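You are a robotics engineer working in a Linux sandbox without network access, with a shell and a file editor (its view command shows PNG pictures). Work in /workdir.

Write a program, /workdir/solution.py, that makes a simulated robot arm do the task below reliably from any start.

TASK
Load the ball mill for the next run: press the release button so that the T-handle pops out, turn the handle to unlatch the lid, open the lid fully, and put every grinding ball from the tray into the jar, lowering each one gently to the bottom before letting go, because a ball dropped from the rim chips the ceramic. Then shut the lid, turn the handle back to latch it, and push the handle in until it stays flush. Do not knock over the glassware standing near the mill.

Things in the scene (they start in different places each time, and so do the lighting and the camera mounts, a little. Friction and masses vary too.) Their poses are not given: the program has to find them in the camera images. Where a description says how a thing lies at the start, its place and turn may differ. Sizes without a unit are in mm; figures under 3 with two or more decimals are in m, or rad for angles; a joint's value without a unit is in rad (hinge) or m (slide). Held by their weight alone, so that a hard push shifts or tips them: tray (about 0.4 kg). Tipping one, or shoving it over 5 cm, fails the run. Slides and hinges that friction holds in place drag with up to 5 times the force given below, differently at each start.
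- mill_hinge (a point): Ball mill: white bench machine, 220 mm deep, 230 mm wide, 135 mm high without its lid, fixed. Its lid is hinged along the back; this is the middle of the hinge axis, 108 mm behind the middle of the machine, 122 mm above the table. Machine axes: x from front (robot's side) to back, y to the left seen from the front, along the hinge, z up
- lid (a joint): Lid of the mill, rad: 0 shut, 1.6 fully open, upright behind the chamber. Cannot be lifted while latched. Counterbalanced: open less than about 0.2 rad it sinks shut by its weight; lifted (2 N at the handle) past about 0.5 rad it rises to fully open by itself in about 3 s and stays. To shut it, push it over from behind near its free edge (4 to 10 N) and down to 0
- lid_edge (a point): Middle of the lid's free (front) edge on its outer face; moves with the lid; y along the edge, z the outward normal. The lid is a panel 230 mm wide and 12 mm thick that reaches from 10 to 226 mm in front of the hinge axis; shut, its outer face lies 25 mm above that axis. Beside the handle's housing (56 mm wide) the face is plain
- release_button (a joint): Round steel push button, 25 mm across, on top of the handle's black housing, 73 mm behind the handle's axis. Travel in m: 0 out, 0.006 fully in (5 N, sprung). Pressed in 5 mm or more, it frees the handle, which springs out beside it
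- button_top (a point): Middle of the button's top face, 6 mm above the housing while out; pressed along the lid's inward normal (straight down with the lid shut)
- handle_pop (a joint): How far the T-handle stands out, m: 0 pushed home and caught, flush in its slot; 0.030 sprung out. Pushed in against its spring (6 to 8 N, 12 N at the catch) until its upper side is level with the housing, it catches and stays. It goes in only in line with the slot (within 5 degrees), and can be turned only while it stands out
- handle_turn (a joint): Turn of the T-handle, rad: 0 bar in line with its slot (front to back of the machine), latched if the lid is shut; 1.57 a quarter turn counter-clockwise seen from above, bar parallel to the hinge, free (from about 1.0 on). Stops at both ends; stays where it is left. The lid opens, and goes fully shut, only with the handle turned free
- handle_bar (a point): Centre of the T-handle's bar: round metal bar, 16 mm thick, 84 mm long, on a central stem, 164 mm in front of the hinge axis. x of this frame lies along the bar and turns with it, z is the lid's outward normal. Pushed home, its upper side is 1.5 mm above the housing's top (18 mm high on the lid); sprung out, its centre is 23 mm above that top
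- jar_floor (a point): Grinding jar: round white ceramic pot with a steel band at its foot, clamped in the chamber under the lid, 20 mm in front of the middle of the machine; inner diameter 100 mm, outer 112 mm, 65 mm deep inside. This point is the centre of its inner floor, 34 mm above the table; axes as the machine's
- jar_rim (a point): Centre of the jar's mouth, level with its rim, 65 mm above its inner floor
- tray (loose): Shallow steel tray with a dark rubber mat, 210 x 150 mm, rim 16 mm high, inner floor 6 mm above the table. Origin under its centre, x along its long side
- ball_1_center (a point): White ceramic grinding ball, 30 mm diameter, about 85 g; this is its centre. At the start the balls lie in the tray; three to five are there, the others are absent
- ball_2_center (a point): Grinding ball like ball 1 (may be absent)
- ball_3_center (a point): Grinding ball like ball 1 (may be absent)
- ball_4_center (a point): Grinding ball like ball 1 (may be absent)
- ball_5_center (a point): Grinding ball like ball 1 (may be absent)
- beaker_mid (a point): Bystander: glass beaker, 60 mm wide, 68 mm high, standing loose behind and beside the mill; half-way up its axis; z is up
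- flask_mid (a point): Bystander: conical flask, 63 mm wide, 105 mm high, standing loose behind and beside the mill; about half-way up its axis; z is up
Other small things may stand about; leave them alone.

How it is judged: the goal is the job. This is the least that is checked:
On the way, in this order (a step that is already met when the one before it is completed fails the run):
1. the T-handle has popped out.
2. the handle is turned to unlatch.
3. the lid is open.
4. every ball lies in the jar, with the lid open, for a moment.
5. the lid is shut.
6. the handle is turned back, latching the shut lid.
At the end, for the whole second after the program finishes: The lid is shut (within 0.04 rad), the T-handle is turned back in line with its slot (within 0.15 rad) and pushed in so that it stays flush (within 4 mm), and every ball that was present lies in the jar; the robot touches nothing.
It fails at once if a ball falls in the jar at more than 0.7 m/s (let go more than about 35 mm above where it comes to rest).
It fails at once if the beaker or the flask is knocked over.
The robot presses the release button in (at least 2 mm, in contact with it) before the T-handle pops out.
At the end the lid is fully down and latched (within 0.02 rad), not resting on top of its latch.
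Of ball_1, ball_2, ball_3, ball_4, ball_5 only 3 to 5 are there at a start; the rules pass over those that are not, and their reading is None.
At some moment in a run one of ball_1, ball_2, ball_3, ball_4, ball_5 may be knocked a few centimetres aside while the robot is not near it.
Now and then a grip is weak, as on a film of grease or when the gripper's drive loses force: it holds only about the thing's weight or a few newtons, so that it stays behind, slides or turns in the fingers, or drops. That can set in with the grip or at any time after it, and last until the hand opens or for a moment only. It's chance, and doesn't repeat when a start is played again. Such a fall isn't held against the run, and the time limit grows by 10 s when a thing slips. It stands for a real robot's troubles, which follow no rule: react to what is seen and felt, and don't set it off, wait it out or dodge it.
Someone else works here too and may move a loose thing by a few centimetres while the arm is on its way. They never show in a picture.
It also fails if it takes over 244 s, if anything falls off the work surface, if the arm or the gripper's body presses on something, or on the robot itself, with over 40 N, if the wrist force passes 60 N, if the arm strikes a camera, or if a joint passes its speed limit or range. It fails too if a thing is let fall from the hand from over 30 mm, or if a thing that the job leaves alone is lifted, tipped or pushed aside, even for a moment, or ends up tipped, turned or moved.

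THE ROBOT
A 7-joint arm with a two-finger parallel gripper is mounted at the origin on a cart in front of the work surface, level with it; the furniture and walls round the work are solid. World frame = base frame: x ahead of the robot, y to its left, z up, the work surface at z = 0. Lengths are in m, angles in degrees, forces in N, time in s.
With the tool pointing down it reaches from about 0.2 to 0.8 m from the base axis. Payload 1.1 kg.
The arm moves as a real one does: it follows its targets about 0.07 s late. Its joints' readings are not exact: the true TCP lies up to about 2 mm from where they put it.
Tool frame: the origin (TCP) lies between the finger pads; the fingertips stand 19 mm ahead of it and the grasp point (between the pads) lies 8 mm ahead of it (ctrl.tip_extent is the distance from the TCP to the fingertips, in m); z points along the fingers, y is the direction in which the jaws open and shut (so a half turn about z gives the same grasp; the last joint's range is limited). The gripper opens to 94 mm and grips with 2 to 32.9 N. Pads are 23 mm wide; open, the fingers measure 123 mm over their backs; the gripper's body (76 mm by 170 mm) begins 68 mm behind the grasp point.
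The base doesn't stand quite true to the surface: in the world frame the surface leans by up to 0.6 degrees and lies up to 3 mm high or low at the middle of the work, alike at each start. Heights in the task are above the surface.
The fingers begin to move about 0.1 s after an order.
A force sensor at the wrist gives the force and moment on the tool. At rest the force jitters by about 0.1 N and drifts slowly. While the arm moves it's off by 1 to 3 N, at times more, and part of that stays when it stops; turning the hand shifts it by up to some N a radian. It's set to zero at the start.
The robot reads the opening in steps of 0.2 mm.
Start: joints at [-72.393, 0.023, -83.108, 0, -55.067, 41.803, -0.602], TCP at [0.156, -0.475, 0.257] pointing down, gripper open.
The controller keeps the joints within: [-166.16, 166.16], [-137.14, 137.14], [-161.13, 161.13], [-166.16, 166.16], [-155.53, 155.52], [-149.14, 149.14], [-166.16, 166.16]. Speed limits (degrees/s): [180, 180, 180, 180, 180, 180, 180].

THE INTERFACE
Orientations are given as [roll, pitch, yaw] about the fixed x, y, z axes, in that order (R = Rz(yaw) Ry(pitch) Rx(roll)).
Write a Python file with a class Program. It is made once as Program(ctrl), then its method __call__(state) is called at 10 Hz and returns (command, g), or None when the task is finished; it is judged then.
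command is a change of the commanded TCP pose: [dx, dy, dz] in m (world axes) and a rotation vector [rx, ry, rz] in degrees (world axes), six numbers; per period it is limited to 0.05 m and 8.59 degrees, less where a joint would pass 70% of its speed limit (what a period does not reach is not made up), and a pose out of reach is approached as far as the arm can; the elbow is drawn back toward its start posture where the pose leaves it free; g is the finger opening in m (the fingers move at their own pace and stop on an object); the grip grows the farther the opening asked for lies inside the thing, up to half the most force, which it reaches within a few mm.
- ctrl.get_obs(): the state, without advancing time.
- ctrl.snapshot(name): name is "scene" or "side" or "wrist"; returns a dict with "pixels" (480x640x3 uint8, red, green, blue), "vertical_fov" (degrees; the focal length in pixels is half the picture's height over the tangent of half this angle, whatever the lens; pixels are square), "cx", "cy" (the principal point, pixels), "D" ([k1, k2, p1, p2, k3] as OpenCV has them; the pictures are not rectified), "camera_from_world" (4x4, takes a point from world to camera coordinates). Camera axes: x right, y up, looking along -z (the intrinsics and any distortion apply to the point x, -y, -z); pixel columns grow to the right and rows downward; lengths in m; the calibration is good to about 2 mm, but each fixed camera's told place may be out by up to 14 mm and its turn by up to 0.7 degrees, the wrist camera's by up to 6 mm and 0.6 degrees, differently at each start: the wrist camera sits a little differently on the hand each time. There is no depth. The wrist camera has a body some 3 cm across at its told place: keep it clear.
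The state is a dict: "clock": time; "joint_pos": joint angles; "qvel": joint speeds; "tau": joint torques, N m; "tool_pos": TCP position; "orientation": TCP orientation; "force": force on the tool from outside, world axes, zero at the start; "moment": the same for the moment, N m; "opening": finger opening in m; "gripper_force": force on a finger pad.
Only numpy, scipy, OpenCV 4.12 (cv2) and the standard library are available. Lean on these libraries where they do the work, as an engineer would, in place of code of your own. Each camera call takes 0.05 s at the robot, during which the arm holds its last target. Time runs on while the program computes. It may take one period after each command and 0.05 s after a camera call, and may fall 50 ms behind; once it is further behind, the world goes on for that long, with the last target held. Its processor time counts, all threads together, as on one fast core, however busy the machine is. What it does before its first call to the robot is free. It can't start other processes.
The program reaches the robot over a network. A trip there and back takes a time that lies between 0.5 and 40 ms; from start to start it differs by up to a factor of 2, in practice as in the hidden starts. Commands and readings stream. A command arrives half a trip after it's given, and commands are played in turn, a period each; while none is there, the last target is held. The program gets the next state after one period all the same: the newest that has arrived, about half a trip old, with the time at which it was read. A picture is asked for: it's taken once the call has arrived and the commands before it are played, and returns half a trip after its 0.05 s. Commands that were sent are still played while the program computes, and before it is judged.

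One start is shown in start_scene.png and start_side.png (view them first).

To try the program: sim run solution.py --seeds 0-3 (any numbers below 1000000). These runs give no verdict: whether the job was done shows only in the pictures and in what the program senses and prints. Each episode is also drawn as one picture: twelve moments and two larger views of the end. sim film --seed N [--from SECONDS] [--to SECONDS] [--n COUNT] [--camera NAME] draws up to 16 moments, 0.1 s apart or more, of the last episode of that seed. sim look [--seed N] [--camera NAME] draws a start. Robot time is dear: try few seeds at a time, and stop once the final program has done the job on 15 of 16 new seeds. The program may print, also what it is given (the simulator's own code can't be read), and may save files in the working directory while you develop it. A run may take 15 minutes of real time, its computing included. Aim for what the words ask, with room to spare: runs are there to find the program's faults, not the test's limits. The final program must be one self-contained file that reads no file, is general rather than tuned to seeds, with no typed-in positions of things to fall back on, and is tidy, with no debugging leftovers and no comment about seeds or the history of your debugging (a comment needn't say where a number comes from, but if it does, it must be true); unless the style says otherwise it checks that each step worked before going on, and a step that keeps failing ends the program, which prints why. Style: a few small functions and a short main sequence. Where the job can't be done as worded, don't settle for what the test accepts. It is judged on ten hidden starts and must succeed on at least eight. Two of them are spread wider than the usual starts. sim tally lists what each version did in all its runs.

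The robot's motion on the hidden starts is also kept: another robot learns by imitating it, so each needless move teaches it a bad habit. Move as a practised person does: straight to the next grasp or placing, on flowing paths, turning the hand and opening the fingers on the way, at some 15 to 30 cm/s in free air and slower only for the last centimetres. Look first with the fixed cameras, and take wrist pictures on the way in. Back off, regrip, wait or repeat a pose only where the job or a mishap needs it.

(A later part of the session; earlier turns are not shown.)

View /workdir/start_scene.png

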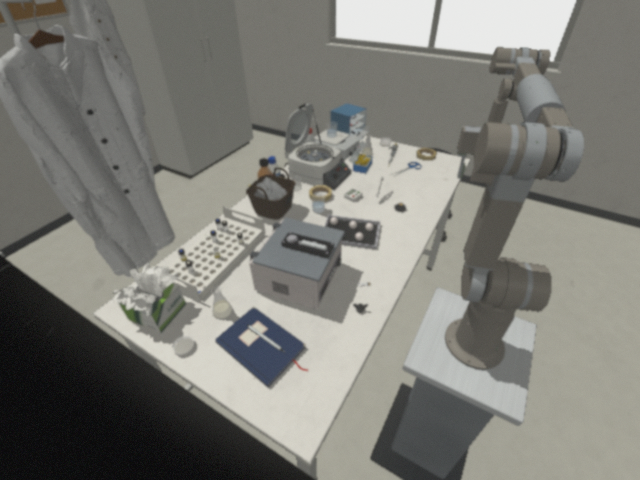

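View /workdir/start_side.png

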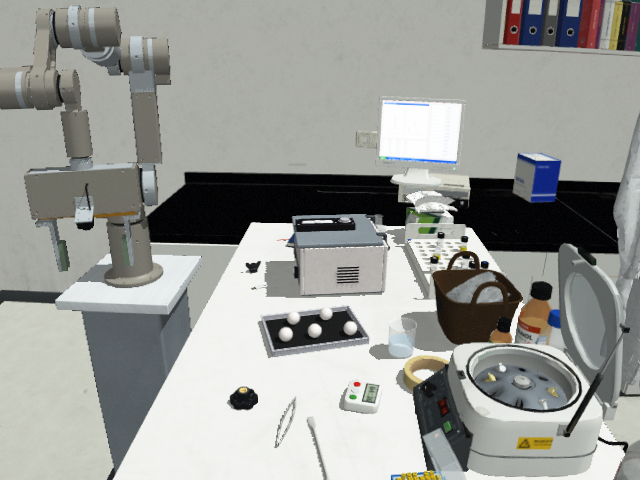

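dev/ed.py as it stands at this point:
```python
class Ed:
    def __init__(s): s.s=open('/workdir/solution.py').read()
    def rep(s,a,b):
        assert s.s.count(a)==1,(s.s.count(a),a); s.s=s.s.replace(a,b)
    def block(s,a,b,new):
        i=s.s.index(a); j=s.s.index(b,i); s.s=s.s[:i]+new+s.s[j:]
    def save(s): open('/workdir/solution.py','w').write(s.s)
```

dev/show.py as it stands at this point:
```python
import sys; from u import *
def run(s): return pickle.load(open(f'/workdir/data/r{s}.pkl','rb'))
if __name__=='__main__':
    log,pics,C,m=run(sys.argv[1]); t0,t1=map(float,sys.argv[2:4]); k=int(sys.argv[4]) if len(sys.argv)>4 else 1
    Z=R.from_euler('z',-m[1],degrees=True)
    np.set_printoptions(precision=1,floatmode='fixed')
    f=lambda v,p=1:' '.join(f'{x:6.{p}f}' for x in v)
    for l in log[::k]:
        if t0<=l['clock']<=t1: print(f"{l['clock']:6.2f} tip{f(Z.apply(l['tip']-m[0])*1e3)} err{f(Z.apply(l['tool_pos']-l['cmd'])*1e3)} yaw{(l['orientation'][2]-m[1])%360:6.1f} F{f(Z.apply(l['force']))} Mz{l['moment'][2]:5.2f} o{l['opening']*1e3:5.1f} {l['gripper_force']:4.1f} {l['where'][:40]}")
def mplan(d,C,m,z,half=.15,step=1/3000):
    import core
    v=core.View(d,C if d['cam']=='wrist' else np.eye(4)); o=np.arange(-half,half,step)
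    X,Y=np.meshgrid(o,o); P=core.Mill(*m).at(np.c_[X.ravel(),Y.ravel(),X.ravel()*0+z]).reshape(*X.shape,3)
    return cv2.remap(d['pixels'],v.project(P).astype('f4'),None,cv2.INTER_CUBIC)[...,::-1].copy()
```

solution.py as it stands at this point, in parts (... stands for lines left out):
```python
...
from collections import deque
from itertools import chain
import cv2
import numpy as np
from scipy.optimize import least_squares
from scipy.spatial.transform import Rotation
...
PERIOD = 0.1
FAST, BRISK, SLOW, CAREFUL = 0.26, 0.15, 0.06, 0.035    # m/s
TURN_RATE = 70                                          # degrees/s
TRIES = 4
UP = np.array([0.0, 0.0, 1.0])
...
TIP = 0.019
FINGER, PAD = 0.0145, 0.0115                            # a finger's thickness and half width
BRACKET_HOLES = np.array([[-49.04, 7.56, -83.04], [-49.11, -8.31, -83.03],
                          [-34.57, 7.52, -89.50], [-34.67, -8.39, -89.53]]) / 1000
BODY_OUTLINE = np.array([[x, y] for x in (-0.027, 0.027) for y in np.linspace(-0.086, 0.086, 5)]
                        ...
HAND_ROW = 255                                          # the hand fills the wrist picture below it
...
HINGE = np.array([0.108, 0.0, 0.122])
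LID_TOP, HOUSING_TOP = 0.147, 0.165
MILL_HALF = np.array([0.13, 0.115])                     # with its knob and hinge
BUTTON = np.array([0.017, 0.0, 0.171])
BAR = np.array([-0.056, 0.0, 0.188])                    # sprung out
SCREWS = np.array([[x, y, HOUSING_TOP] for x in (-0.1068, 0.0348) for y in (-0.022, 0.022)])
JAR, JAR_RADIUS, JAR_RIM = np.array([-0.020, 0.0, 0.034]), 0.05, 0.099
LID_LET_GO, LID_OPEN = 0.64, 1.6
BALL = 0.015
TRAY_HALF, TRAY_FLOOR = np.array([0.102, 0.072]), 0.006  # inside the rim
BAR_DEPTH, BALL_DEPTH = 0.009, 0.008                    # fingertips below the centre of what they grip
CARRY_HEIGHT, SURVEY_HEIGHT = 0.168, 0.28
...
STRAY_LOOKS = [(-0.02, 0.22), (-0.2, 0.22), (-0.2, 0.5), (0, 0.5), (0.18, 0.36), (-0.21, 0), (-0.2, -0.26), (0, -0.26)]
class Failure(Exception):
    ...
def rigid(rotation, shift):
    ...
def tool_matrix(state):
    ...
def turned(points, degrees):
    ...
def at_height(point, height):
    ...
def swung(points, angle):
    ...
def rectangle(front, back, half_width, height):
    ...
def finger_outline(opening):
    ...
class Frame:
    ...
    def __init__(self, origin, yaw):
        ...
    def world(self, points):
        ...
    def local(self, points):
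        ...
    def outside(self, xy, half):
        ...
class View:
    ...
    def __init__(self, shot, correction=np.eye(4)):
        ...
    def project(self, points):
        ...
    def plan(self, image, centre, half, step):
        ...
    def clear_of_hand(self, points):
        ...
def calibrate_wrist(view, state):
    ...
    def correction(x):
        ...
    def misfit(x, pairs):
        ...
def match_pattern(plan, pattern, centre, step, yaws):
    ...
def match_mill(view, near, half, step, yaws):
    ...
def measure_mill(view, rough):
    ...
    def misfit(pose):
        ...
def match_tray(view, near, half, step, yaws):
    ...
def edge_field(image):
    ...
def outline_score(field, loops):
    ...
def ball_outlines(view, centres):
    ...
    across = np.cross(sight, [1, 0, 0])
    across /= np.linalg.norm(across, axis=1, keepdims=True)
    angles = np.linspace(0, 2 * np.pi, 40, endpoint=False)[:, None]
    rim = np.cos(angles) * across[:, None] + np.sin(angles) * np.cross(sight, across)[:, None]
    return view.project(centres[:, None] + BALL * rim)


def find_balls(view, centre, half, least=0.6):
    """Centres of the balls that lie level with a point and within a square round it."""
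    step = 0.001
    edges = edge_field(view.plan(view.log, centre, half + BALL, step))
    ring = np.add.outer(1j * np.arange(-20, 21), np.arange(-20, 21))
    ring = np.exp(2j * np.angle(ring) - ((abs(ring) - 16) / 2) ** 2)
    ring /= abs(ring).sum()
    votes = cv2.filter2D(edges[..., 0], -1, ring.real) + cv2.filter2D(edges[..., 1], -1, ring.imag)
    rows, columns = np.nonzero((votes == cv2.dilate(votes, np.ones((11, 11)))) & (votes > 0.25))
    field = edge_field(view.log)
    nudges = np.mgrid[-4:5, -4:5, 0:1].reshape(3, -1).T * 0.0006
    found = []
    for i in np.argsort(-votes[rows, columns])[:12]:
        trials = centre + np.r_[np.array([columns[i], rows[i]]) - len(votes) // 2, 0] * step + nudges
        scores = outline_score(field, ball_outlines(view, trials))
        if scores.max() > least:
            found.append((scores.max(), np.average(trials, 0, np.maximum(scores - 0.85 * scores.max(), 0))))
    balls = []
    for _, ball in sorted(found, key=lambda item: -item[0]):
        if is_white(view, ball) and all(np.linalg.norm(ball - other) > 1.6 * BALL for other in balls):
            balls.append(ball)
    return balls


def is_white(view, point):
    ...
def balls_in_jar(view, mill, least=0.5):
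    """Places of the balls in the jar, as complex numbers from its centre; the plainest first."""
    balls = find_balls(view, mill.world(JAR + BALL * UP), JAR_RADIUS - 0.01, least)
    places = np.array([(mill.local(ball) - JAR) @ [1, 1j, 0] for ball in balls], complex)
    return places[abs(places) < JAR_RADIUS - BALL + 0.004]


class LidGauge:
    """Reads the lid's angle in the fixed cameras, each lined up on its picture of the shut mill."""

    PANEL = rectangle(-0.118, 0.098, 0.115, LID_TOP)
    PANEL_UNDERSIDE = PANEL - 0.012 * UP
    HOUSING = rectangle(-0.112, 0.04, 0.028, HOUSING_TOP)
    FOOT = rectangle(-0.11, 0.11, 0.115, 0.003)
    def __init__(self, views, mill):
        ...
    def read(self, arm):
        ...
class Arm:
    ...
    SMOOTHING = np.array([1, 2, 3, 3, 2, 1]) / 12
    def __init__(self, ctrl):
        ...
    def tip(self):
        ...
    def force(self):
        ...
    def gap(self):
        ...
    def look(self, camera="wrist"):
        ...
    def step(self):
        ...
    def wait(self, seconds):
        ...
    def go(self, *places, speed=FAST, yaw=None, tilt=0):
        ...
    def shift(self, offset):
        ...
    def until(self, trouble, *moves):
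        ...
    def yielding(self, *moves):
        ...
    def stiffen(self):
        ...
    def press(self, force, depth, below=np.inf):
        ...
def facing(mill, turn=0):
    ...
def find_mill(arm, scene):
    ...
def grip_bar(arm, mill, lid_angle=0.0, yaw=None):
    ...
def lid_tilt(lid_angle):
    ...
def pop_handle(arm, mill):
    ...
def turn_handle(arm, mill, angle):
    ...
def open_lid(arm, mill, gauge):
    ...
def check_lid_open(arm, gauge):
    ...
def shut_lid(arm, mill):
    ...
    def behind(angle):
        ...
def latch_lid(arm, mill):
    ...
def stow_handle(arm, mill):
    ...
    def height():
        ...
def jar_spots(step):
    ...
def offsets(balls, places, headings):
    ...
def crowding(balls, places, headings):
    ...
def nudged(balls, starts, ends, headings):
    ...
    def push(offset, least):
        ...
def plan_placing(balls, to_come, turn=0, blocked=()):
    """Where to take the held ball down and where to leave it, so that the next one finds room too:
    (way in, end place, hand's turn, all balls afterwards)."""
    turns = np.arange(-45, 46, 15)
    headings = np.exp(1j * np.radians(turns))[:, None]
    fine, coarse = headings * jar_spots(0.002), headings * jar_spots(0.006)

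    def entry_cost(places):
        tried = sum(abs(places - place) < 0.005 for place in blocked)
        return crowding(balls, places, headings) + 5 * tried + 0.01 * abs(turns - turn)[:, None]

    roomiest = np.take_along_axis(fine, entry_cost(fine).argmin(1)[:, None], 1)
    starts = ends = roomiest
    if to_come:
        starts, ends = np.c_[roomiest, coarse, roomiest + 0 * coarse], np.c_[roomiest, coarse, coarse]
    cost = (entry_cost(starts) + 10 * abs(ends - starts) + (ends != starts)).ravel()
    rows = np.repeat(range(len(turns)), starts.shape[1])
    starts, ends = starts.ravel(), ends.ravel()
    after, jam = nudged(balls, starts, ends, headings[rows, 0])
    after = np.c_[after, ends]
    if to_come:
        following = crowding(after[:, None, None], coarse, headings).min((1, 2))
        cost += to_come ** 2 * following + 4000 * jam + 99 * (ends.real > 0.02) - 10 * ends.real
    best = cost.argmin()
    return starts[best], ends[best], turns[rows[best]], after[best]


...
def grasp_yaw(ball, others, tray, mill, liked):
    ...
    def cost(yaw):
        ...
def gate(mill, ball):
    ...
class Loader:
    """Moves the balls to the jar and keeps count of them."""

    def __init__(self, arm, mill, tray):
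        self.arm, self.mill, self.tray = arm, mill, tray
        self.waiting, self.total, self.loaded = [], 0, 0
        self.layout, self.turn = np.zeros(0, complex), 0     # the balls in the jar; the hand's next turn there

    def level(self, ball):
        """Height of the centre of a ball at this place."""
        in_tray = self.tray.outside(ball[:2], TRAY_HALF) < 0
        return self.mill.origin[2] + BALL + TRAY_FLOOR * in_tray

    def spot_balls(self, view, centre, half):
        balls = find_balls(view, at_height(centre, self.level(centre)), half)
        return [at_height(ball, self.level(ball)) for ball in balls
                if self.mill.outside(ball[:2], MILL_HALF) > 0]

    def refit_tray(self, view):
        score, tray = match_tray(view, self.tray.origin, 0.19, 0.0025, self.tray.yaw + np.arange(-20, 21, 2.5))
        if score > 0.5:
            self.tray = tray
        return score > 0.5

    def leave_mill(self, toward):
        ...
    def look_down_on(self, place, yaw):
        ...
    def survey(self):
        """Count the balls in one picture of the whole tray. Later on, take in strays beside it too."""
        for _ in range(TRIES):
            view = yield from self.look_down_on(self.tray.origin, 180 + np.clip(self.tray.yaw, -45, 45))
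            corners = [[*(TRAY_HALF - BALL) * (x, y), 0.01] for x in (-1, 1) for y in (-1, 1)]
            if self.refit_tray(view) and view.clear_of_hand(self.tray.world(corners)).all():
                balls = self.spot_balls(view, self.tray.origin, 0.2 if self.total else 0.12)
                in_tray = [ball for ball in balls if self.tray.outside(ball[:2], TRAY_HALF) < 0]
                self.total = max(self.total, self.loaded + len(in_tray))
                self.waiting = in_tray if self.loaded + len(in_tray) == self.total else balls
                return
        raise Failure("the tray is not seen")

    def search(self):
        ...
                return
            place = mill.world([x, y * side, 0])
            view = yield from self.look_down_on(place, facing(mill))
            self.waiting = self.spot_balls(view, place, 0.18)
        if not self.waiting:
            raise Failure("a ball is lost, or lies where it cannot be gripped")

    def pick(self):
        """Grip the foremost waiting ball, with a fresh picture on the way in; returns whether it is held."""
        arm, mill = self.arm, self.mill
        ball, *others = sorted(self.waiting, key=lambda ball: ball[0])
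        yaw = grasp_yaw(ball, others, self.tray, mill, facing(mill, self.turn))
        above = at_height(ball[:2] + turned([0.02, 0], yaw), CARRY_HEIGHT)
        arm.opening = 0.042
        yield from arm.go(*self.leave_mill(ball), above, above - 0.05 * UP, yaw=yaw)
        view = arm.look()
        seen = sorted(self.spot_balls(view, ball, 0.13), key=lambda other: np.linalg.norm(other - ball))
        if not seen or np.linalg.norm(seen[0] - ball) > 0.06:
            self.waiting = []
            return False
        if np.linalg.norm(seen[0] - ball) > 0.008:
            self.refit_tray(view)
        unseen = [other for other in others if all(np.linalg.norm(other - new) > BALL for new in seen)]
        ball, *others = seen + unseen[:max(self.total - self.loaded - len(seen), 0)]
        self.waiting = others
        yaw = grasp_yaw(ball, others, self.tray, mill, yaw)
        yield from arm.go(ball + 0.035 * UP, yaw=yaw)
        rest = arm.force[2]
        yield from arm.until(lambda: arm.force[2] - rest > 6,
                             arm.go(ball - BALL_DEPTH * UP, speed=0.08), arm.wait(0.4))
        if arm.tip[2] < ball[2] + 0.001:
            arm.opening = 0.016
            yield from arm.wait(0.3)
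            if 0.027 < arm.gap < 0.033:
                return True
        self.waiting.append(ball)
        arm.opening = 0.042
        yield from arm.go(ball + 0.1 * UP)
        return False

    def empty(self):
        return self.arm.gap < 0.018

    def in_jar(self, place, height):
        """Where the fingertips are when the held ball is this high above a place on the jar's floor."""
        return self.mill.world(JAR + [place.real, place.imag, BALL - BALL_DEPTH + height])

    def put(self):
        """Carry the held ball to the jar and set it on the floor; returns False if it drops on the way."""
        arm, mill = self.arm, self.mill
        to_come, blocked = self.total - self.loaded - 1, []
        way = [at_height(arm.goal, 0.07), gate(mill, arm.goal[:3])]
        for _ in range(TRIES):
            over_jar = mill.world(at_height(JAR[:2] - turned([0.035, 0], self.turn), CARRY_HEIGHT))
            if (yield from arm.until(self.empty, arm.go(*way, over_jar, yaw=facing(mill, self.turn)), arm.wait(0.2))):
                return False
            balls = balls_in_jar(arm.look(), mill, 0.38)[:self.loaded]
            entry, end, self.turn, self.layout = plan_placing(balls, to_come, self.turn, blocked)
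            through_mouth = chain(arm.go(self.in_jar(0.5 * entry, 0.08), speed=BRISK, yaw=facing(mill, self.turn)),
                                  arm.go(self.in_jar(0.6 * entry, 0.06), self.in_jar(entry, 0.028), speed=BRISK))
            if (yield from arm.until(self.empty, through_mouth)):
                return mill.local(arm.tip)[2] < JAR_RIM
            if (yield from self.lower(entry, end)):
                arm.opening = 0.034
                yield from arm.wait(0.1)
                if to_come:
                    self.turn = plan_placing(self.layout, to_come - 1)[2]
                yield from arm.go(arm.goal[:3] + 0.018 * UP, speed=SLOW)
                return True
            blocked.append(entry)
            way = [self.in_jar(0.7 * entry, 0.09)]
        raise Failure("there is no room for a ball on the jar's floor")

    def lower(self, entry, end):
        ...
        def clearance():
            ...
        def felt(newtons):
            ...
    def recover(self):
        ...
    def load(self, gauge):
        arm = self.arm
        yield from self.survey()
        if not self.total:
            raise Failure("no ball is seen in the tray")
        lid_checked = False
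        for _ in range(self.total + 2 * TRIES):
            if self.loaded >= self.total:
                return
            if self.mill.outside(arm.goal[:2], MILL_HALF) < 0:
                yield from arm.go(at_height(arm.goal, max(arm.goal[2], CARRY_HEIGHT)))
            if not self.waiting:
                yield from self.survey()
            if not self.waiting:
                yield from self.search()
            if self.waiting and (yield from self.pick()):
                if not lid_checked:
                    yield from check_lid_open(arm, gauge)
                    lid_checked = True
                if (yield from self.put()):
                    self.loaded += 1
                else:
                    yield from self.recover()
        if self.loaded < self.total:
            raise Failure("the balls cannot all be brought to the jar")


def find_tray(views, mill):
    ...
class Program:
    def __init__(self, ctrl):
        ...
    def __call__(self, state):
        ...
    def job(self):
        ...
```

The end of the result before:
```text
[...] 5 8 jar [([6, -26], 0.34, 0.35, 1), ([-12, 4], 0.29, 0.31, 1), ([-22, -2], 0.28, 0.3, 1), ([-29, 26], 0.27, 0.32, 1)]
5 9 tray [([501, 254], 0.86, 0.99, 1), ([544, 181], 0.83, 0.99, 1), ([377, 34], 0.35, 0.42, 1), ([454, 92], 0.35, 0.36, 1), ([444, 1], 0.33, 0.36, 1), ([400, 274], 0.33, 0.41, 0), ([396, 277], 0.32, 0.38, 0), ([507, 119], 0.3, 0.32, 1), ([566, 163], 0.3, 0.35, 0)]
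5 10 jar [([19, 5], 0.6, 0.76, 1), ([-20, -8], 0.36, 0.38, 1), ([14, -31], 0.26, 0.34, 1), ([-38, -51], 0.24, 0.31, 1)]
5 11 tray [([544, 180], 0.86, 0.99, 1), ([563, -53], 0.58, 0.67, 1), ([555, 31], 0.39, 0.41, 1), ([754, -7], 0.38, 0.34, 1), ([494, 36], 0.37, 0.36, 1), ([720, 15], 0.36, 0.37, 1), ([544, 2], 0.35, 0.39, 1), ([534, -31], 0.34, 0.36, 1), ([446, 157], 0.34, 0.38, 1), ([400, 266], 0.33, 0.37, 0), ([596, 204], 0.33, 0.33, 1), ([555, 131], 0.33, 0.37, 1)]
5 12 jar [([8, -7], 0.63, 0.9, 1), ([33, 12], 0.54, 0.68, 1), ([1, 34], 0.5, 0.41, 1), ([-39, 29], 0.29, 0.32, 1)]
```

```bash
cd /workdir/dev; cat > e20.py <<'E'
from ed import *
e=Ed()
e.block('def find_balls(view','class LidGauge','''def find_balls(view, centre, half):
    """What looks like a ball, level with a point and within a square round it: (score, centre), best first."""
    step = 0.001
    edges = edge_field(view.plan(view.log, centre, half + BALL, step))
    ring = np.add.outer(1j * np.arange(-20, 21), np.arange(-20, 21))
    ring = np.exp(2j * np.angle(ring) - ((abs(ring) - 16) / 2) ** 2)
    ring /= abs(ring).sum()
    votes = cv2.filter2D(edges[..., 0], -1, ring.real) + cv2.filter2D(edges[..., 1], -1, ring.imag)
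    rows, columns = np.nonzero((votes == cv2.dilate(votes, np.ones((11, 11)))) & (votes > 0.25))
    field = edge_field(view.log)
    nudges = np.mgrid[-4:5, -4:5, 0:1].reshape(3, -1).T * 0.0006
    found = []
    for i in np.argsort(-votes[rows, columns])[:12]:
        trials = centre + np.r_[np.array([columns[i], rows[i]]) - len(votes) // 2, 0] * step + nudges
        scores = outline_score(field, ball_outlines(view, trials))
        if scores.max() > 0.38:
            found.append((scores.max(), np.average(trials, 0, np.maximum(scores - 0.85 * scores.max(), 0))))
    balls = []
    for score, ball in sorted(found, key=lambda item: -item[0]):
        if is_white(view, ball) and all(np.linalg.norm(ball - other) > 1.6 * BALL for _, other in balls):
            balls.append((score, ball))
    return balls


def is_white(view, ball):
    """Whether the inner part of a ball's disc is light and colourless all round."""
    inner = (view.project(ball) + ball_outlines(view, ball[None])) / 2
    colours = cv2.remap(view.rgb, inner.astype(np.float32), None, cv2.INTER_LINEAR)[0]
    darkest = 0.22 * np.percentile(view.gray[::8, ::8], 90)
    return np.mean(colours.min(1) > np.maximum(0.7 * colours.max(1), darkest)) > 0.85


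def balls_in_jar(view, mill, least=0.5):
    """Places of the balls in the jar, as complex numbers from its centre; the plainest first."""
    found = find_balls(view, mill.world(JAR + BALL * UP), JAR_RADIUS - 0.01)
    places = np.array([(mill.local(ball) - JAR) @ [1, 1j, 0] for score, ball in found if score > least], complex)
    return places[abs(places) < JAR_RADIUS - BALL + 0.006]


''')
e.block('    def level(self, ball):','    def refit_tray','''    def in_tray(self, ball):
        return self.tray.outside(ball[:2], TRAY_HALF) < 0

    def level(self, place):
        """The centre of a ball that lies at this place."""
        return at_height(place, self.mill.origin[2] + BALL + TRAY_FLOOR * self.in_tray(place))

    def spot_balls(self, view, centre, half):
        """The balls round a place. Outside the tray, where other things lie, a ball must be plainer."""
        balls = [self.level(ball) for score, ball in find_balls(view, self.level(centre), half)
                 if score > (0.48 if self.in_tray(ball) else 0.62) and self.mill.outside(ball[:2], MILL_HALF) > 0]
        self.total = max(self.total, self.loaded + sum(map(self.in_tray, balls)))
        return balls

''')
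e.rep('''                balls = self.spot_balls(view, self.tray.origin, 0.2 if self.total else 0.12)
                in_tray = [ball for ball in balls if self.tray.outside(ball[:2], TRAY_HALF) < 0]
                self.total = max(self.total, self.loaded + len(in_tray))
''','''                balls = self.spot_balls(view, self.tray.origin, 0.2 if self.total else 0.12)
                in_tray = list(filter(self.in_tray, balls))
''')
e.block('    def pick(self):','    def empty(self):','''    def sight(self, ball, others):
        """Find the ball and the others afresh. If it has been moved far, the nearest one takes its turn."""
        view = self.arm.look()
        seen = self.spot_balls(view, ball, 0.13)
        if all(np.linalg.norm(new - ball) > 0.008 for new in seen):
            self.refit_tray(view)
            seen = self.spot_balls(view, ball, 0.2)
        seen = [new for new in seen if self.in_tray(new) or np.linalg.norm(new - ball) < 0.05]
        seen.sort(key=lambda new: np.linalg.norm(new - ball))
        unseen = [other for other in others if all(np.linalg.norm(other - new) > BALL for new in seen)]
        return seen and seen + unseen[:max(self.total - self.loaded - len(seen), 0)]

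    def pick(self):
        """Grip the foremost waiting ball, with a fresh picture on the way in; returns whether it is held."""
        arm, mill = self.arm, self.mill
        ball, *others = sorted(self.waiting, key=lambda ball: ball[0])
        yaw = grasp_yaw(ball, others, self.tray, mill, facing(mill, self.turn))
        above = at_height(ball[:2] + turned([0.02, 0], yaw), CARRY_HEIGHT)
        arm.opening = 0.042
        yield from arm.go(*self.leave_mill(ball), above, above - 0.05 * UP, yaw=yaw)
        self.waiting = self.sight(ball, others)
        if not self.waiting:
            return False
        ball, *others = self.waiting
        yaw = grasp_yaw(ball, others, self.tray, mill, yaw)
        if np.linalg.norm(ball[:2] - above[:2]) > 0.05:
            yield from arm.go(ball + 0.07 * UP, yaw=yaw)
        yield from arm.go(ball + 0.035 * UP, yaw=yaw)
        rest = arm.force[2]
        if (yield from arm.until(lambda: arm.force[2] - rest > 5,
                                 arm.go(ball - BALL_DEPTH * UP, speed=0.08), arm.wait(0.4))):
            arm.shift(0.001 * UP)
        if arm.tip[2] < ball[2] - 0.001:
            arm.opening = 0.016
            yield from arm.wait(0.3)
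            if 0.027 < arm.gap < 0.033:
                self.waiting = others
                return True
        arm.opening = 0.042
        yield from arm.go(ball + 0.1 * UP)
        return False

''')
e.rep('''            balls = balls_in_jar(arm.look(), mill, 0.38)[:self.loaded]
            entry, end, self.turn, self.layout = plan_placing(balls, to_come, self.turn, blocked)
''','''            entry, end, self.turn, layout = plan_placing(self.jar_layout(), to_come, self.turn, blocked)
''')
e.rep('''                if to_come:
                    self.turn = plan_placing(self.layout, to_come - 1)[2]
''','''                self.layout = layout
                if to_come:
                    self.turn = plan_placing(layout, to_come - 1)[2]
''')
e.rep('''    def put(self):''','''    def jar_layout(self):
        """The balls in the jar as the wrist camera shows them, made up from those foreseen if some are missed."""
        seen = balls_in_jar(self.arm.look(), self.mill, 0.38)
        missed = sorted(self.layout, key=lambda place: -abs(seen - place).min(initial=1))
        return np.r_[seen, missed][:self.loaded]

    def put(self):''')
e.rep('''        lid_checked = False
''','''        self.turn, lid_checked = plan_placing(self.layout, self.total - 1)[2], False
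''')
e.save()
E
python3 e20.py; cat > t9.py <<'E'
import sys; sys.path.insert(0,'..')
from show import *
import solution as S
for s in map(int,sys.argv[1:]):
    log,pics,C,m=run(s); M=S.Frame(*m)
    for i,p in enumerate(pics):
        if p['cam']!='wrist' or i<4: continue
        v=S.View(p,C); t=p['st']['tool_pos']
        if M.outside(t[:2],S.MILL_HALF)<0:
            print(s,i,'jar',[(np.round((M.local(a)-S.JAR)[:2]*1e3).astype(int).tolist(),round(float(c),2)) for c,a in S.find_balls(v,M.world(S.JAR+S.BALL*S.UP),.04)])
        else:
            print(s,i,'tray',[((a[:2]*1e3).round().astype(int).tolist(),round(float(c),2)) for c,a in S.find_balls(v,np.r_[v.eye[:2],M.origin[2]+.021],.25) if .46<c<.9 and M.outside(a[:2],S.MILL_HALF)>0])
E
python3 t9.py 11 10 9 8 7 6 5 3 2 | grep -v '\[\]$'
```

```text
11 4 tray [([241, 212], 0.59)]
11 9 tray [([559, 306], 0.59)]
11 10 jar [([8, -27], 0.52)]
11 11 tray [([560, 304], 0.53), ([285, 410], 0.47)]
11 12 jar [([-21, -4], 0.57), ([8, -27], 0.52)]
11 13 tray [([562, 306], 0.67)]
11 14 tray [([555, 300], 0.77)]
11 15 tray [([562, 300], 0.65)]
11 16 jar [([-32, 3], 0.7), ([20, -32], 0.68), ([-13, -27], 0.6)]
11 17 tray [([558, 302], 0.86)]
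11 18 jar [([-32, 3], 0.73), ([14, -36], 0.7), ([-14, -27], 0.67), ([6, 20], 0.39)]
10 4 tray [([318, -317], 0.49)]
10 10 tray [([585, -286], 0.84), ([610, -473], 0.48)]
10 11 tray [([588, -288], 0.75)]
10 12 jar [([7, -26], 0.91)]
10 13 tray [([588, -285], 0.77), ([611, -475], 0.48)]
10 14 jar [([6, -27], 0.91), ([-22, 5], 0.89)]
10 15 tray [([575, -292], 0.9)]
10 16 jar [([-5, 4], 0.88), ([-13, -33], 0.8), ([-34, -11], 0.77)]
9 10 jar [([17, -7], 0.72)]
9 12 jar [([5, 12], 0.69), ([32, -6], 0.66)]
8 4 tray [([240, 438], 0.53), ([255, 234], 0.47)]
8 8 jar [([-7, -4], 0.46), ([-10, 24], 0.44)]
8 10 jar [([20, -7], 0.82), ([-10, 26], 0.45), ([-8, -2], 0.42)]
8 12 jar [([33, -10], 0.81), ([9, 11], 0.7), ([-9, 35], 0.44), ([13, -34], 0.43)]
7 4 jar [([54, 5], 0.5), ([-46, 6], 0.38)]
7 5 tray [([610, -475], 0.49)]
7 6 tray [([610, -476], 0.47)]
7 9 jar [([4, -20], 0.38)]
7 10 tray [([611, -478], 0.48)]
7 11 jar [([20, 5], 0.84)]
7 12 tray [([611, -195], 0.52)]
7 13 jar [([31, 12], 0.74), ([-15, 28], 0.5)]
7 14 jar [([30, 12], 0.67), ([-17, 32], 0.6)]
7 15 tray [([639, -481], 0.55)]
7 16 jar [([-4, 30], 0.86), ([31, 10], 0.81), ([2, -12], 0.71)]
6 5 tray [([548, 276], 0.79)]
6 10 jar [([-26, -20], 0.83)]
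6 11 jar [([-27, -20], 0.53)]
6 12 jar [([-26, -20], 0.76)]
6 15 jar [([-27, -20], 0.8)]
6 16 tray [([542, 277], 0.51)]
6 17 jar [([7, -8], 0.95), ([-27, -19], 0.84)]
6 19 jar [([0, 11], 0.92), ([19, -25], 0.88), ([-18, -29], 0.83)]
6 20 jar [([19, -25], 0.86), ([27, 19], 0.77), ([-26, -19], 0.72), ([-5, -34], 0.38)]
6 22 jar [([23, -25], 0.84), ([-10, 7], 0.82), ([-27, -19], 0.77), ([27, 20], 0.71), ([-1, 35], 0.4)]
6 23 jar [([27, 20], 0.78), ([23, -25], 0.75), ([-20, -26], 0.75), ([-30, 4], 0.72)]
5 5 tray [([362, -14], 0.51)]
5 10 jar [([20, 6], 0.76)]
5 12 jar [([7, -7], 0.9), ([34, 13], 0.68), ([1, 34], 0.41)]
3 4 tray [([435, -259], 0.49), ([609, -473], 0.48), ([636, -479], 0.48)]
3 8 jar [([4, -41], 0.4)]
3 10 jar [([19, 6], 0.94), ([15, -38], 0.46)]
3 11 tray [([567, -214], 0.84)]
3 12 tray [([486, -184], 0.81), ([430, -173], 0.5), ([437, -260], 0.48)]
3 13 tray [([516, -186], 0.49), ([639, -478], 0.49)]
3 14 jar [([32, 11], 0.77), ([2, -11], 0.75), ([30, -19], 0.55)]
3 15 tray [([485, -189], 0.7)]
3 16 jar [([-9, 10], 0.9), ([32, 8], 0.87), ([20, -25], 0.8)]
3 17 tray [([483, -187], 0.7), ([427, -239], 0.52), ([638, -478], 0.48), ([609, -473], 0.47)]
3 18 tray [([485, -187], 0.6), ([430, -209], 0.49)]
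3 19 tray [([481, -185], 0.81), ([266, -79], 0.52), ([275, -167], 0.47)]
3 20 tray [([485, -187], 0.73)]
3 21 jar [([21, -24], 0.91), ([-5, 17], 0.8), ([32, 9], 0.77), ([-20, -13], 0.76)]
2 4 tray [([495, -413], 0.59)]
2 10 jar [([20, 4], 0.79)]
2 11 tray [([288, -154], 0.57)]
2 12 jar [([27, 13], 0.79), ([4, -14], 0.68)]
2 14 jar [([-1, 11], 0.85), ([32, 7], 0.79), ([16, -23], 0.73)]
2 15 tray [([573, -412], 0.49)]
2 16 jar [([29, 15], 0.76), ([30, -15], 0.74), ([-6, -19], 0.73), ([4, 32], 0.68)]
```

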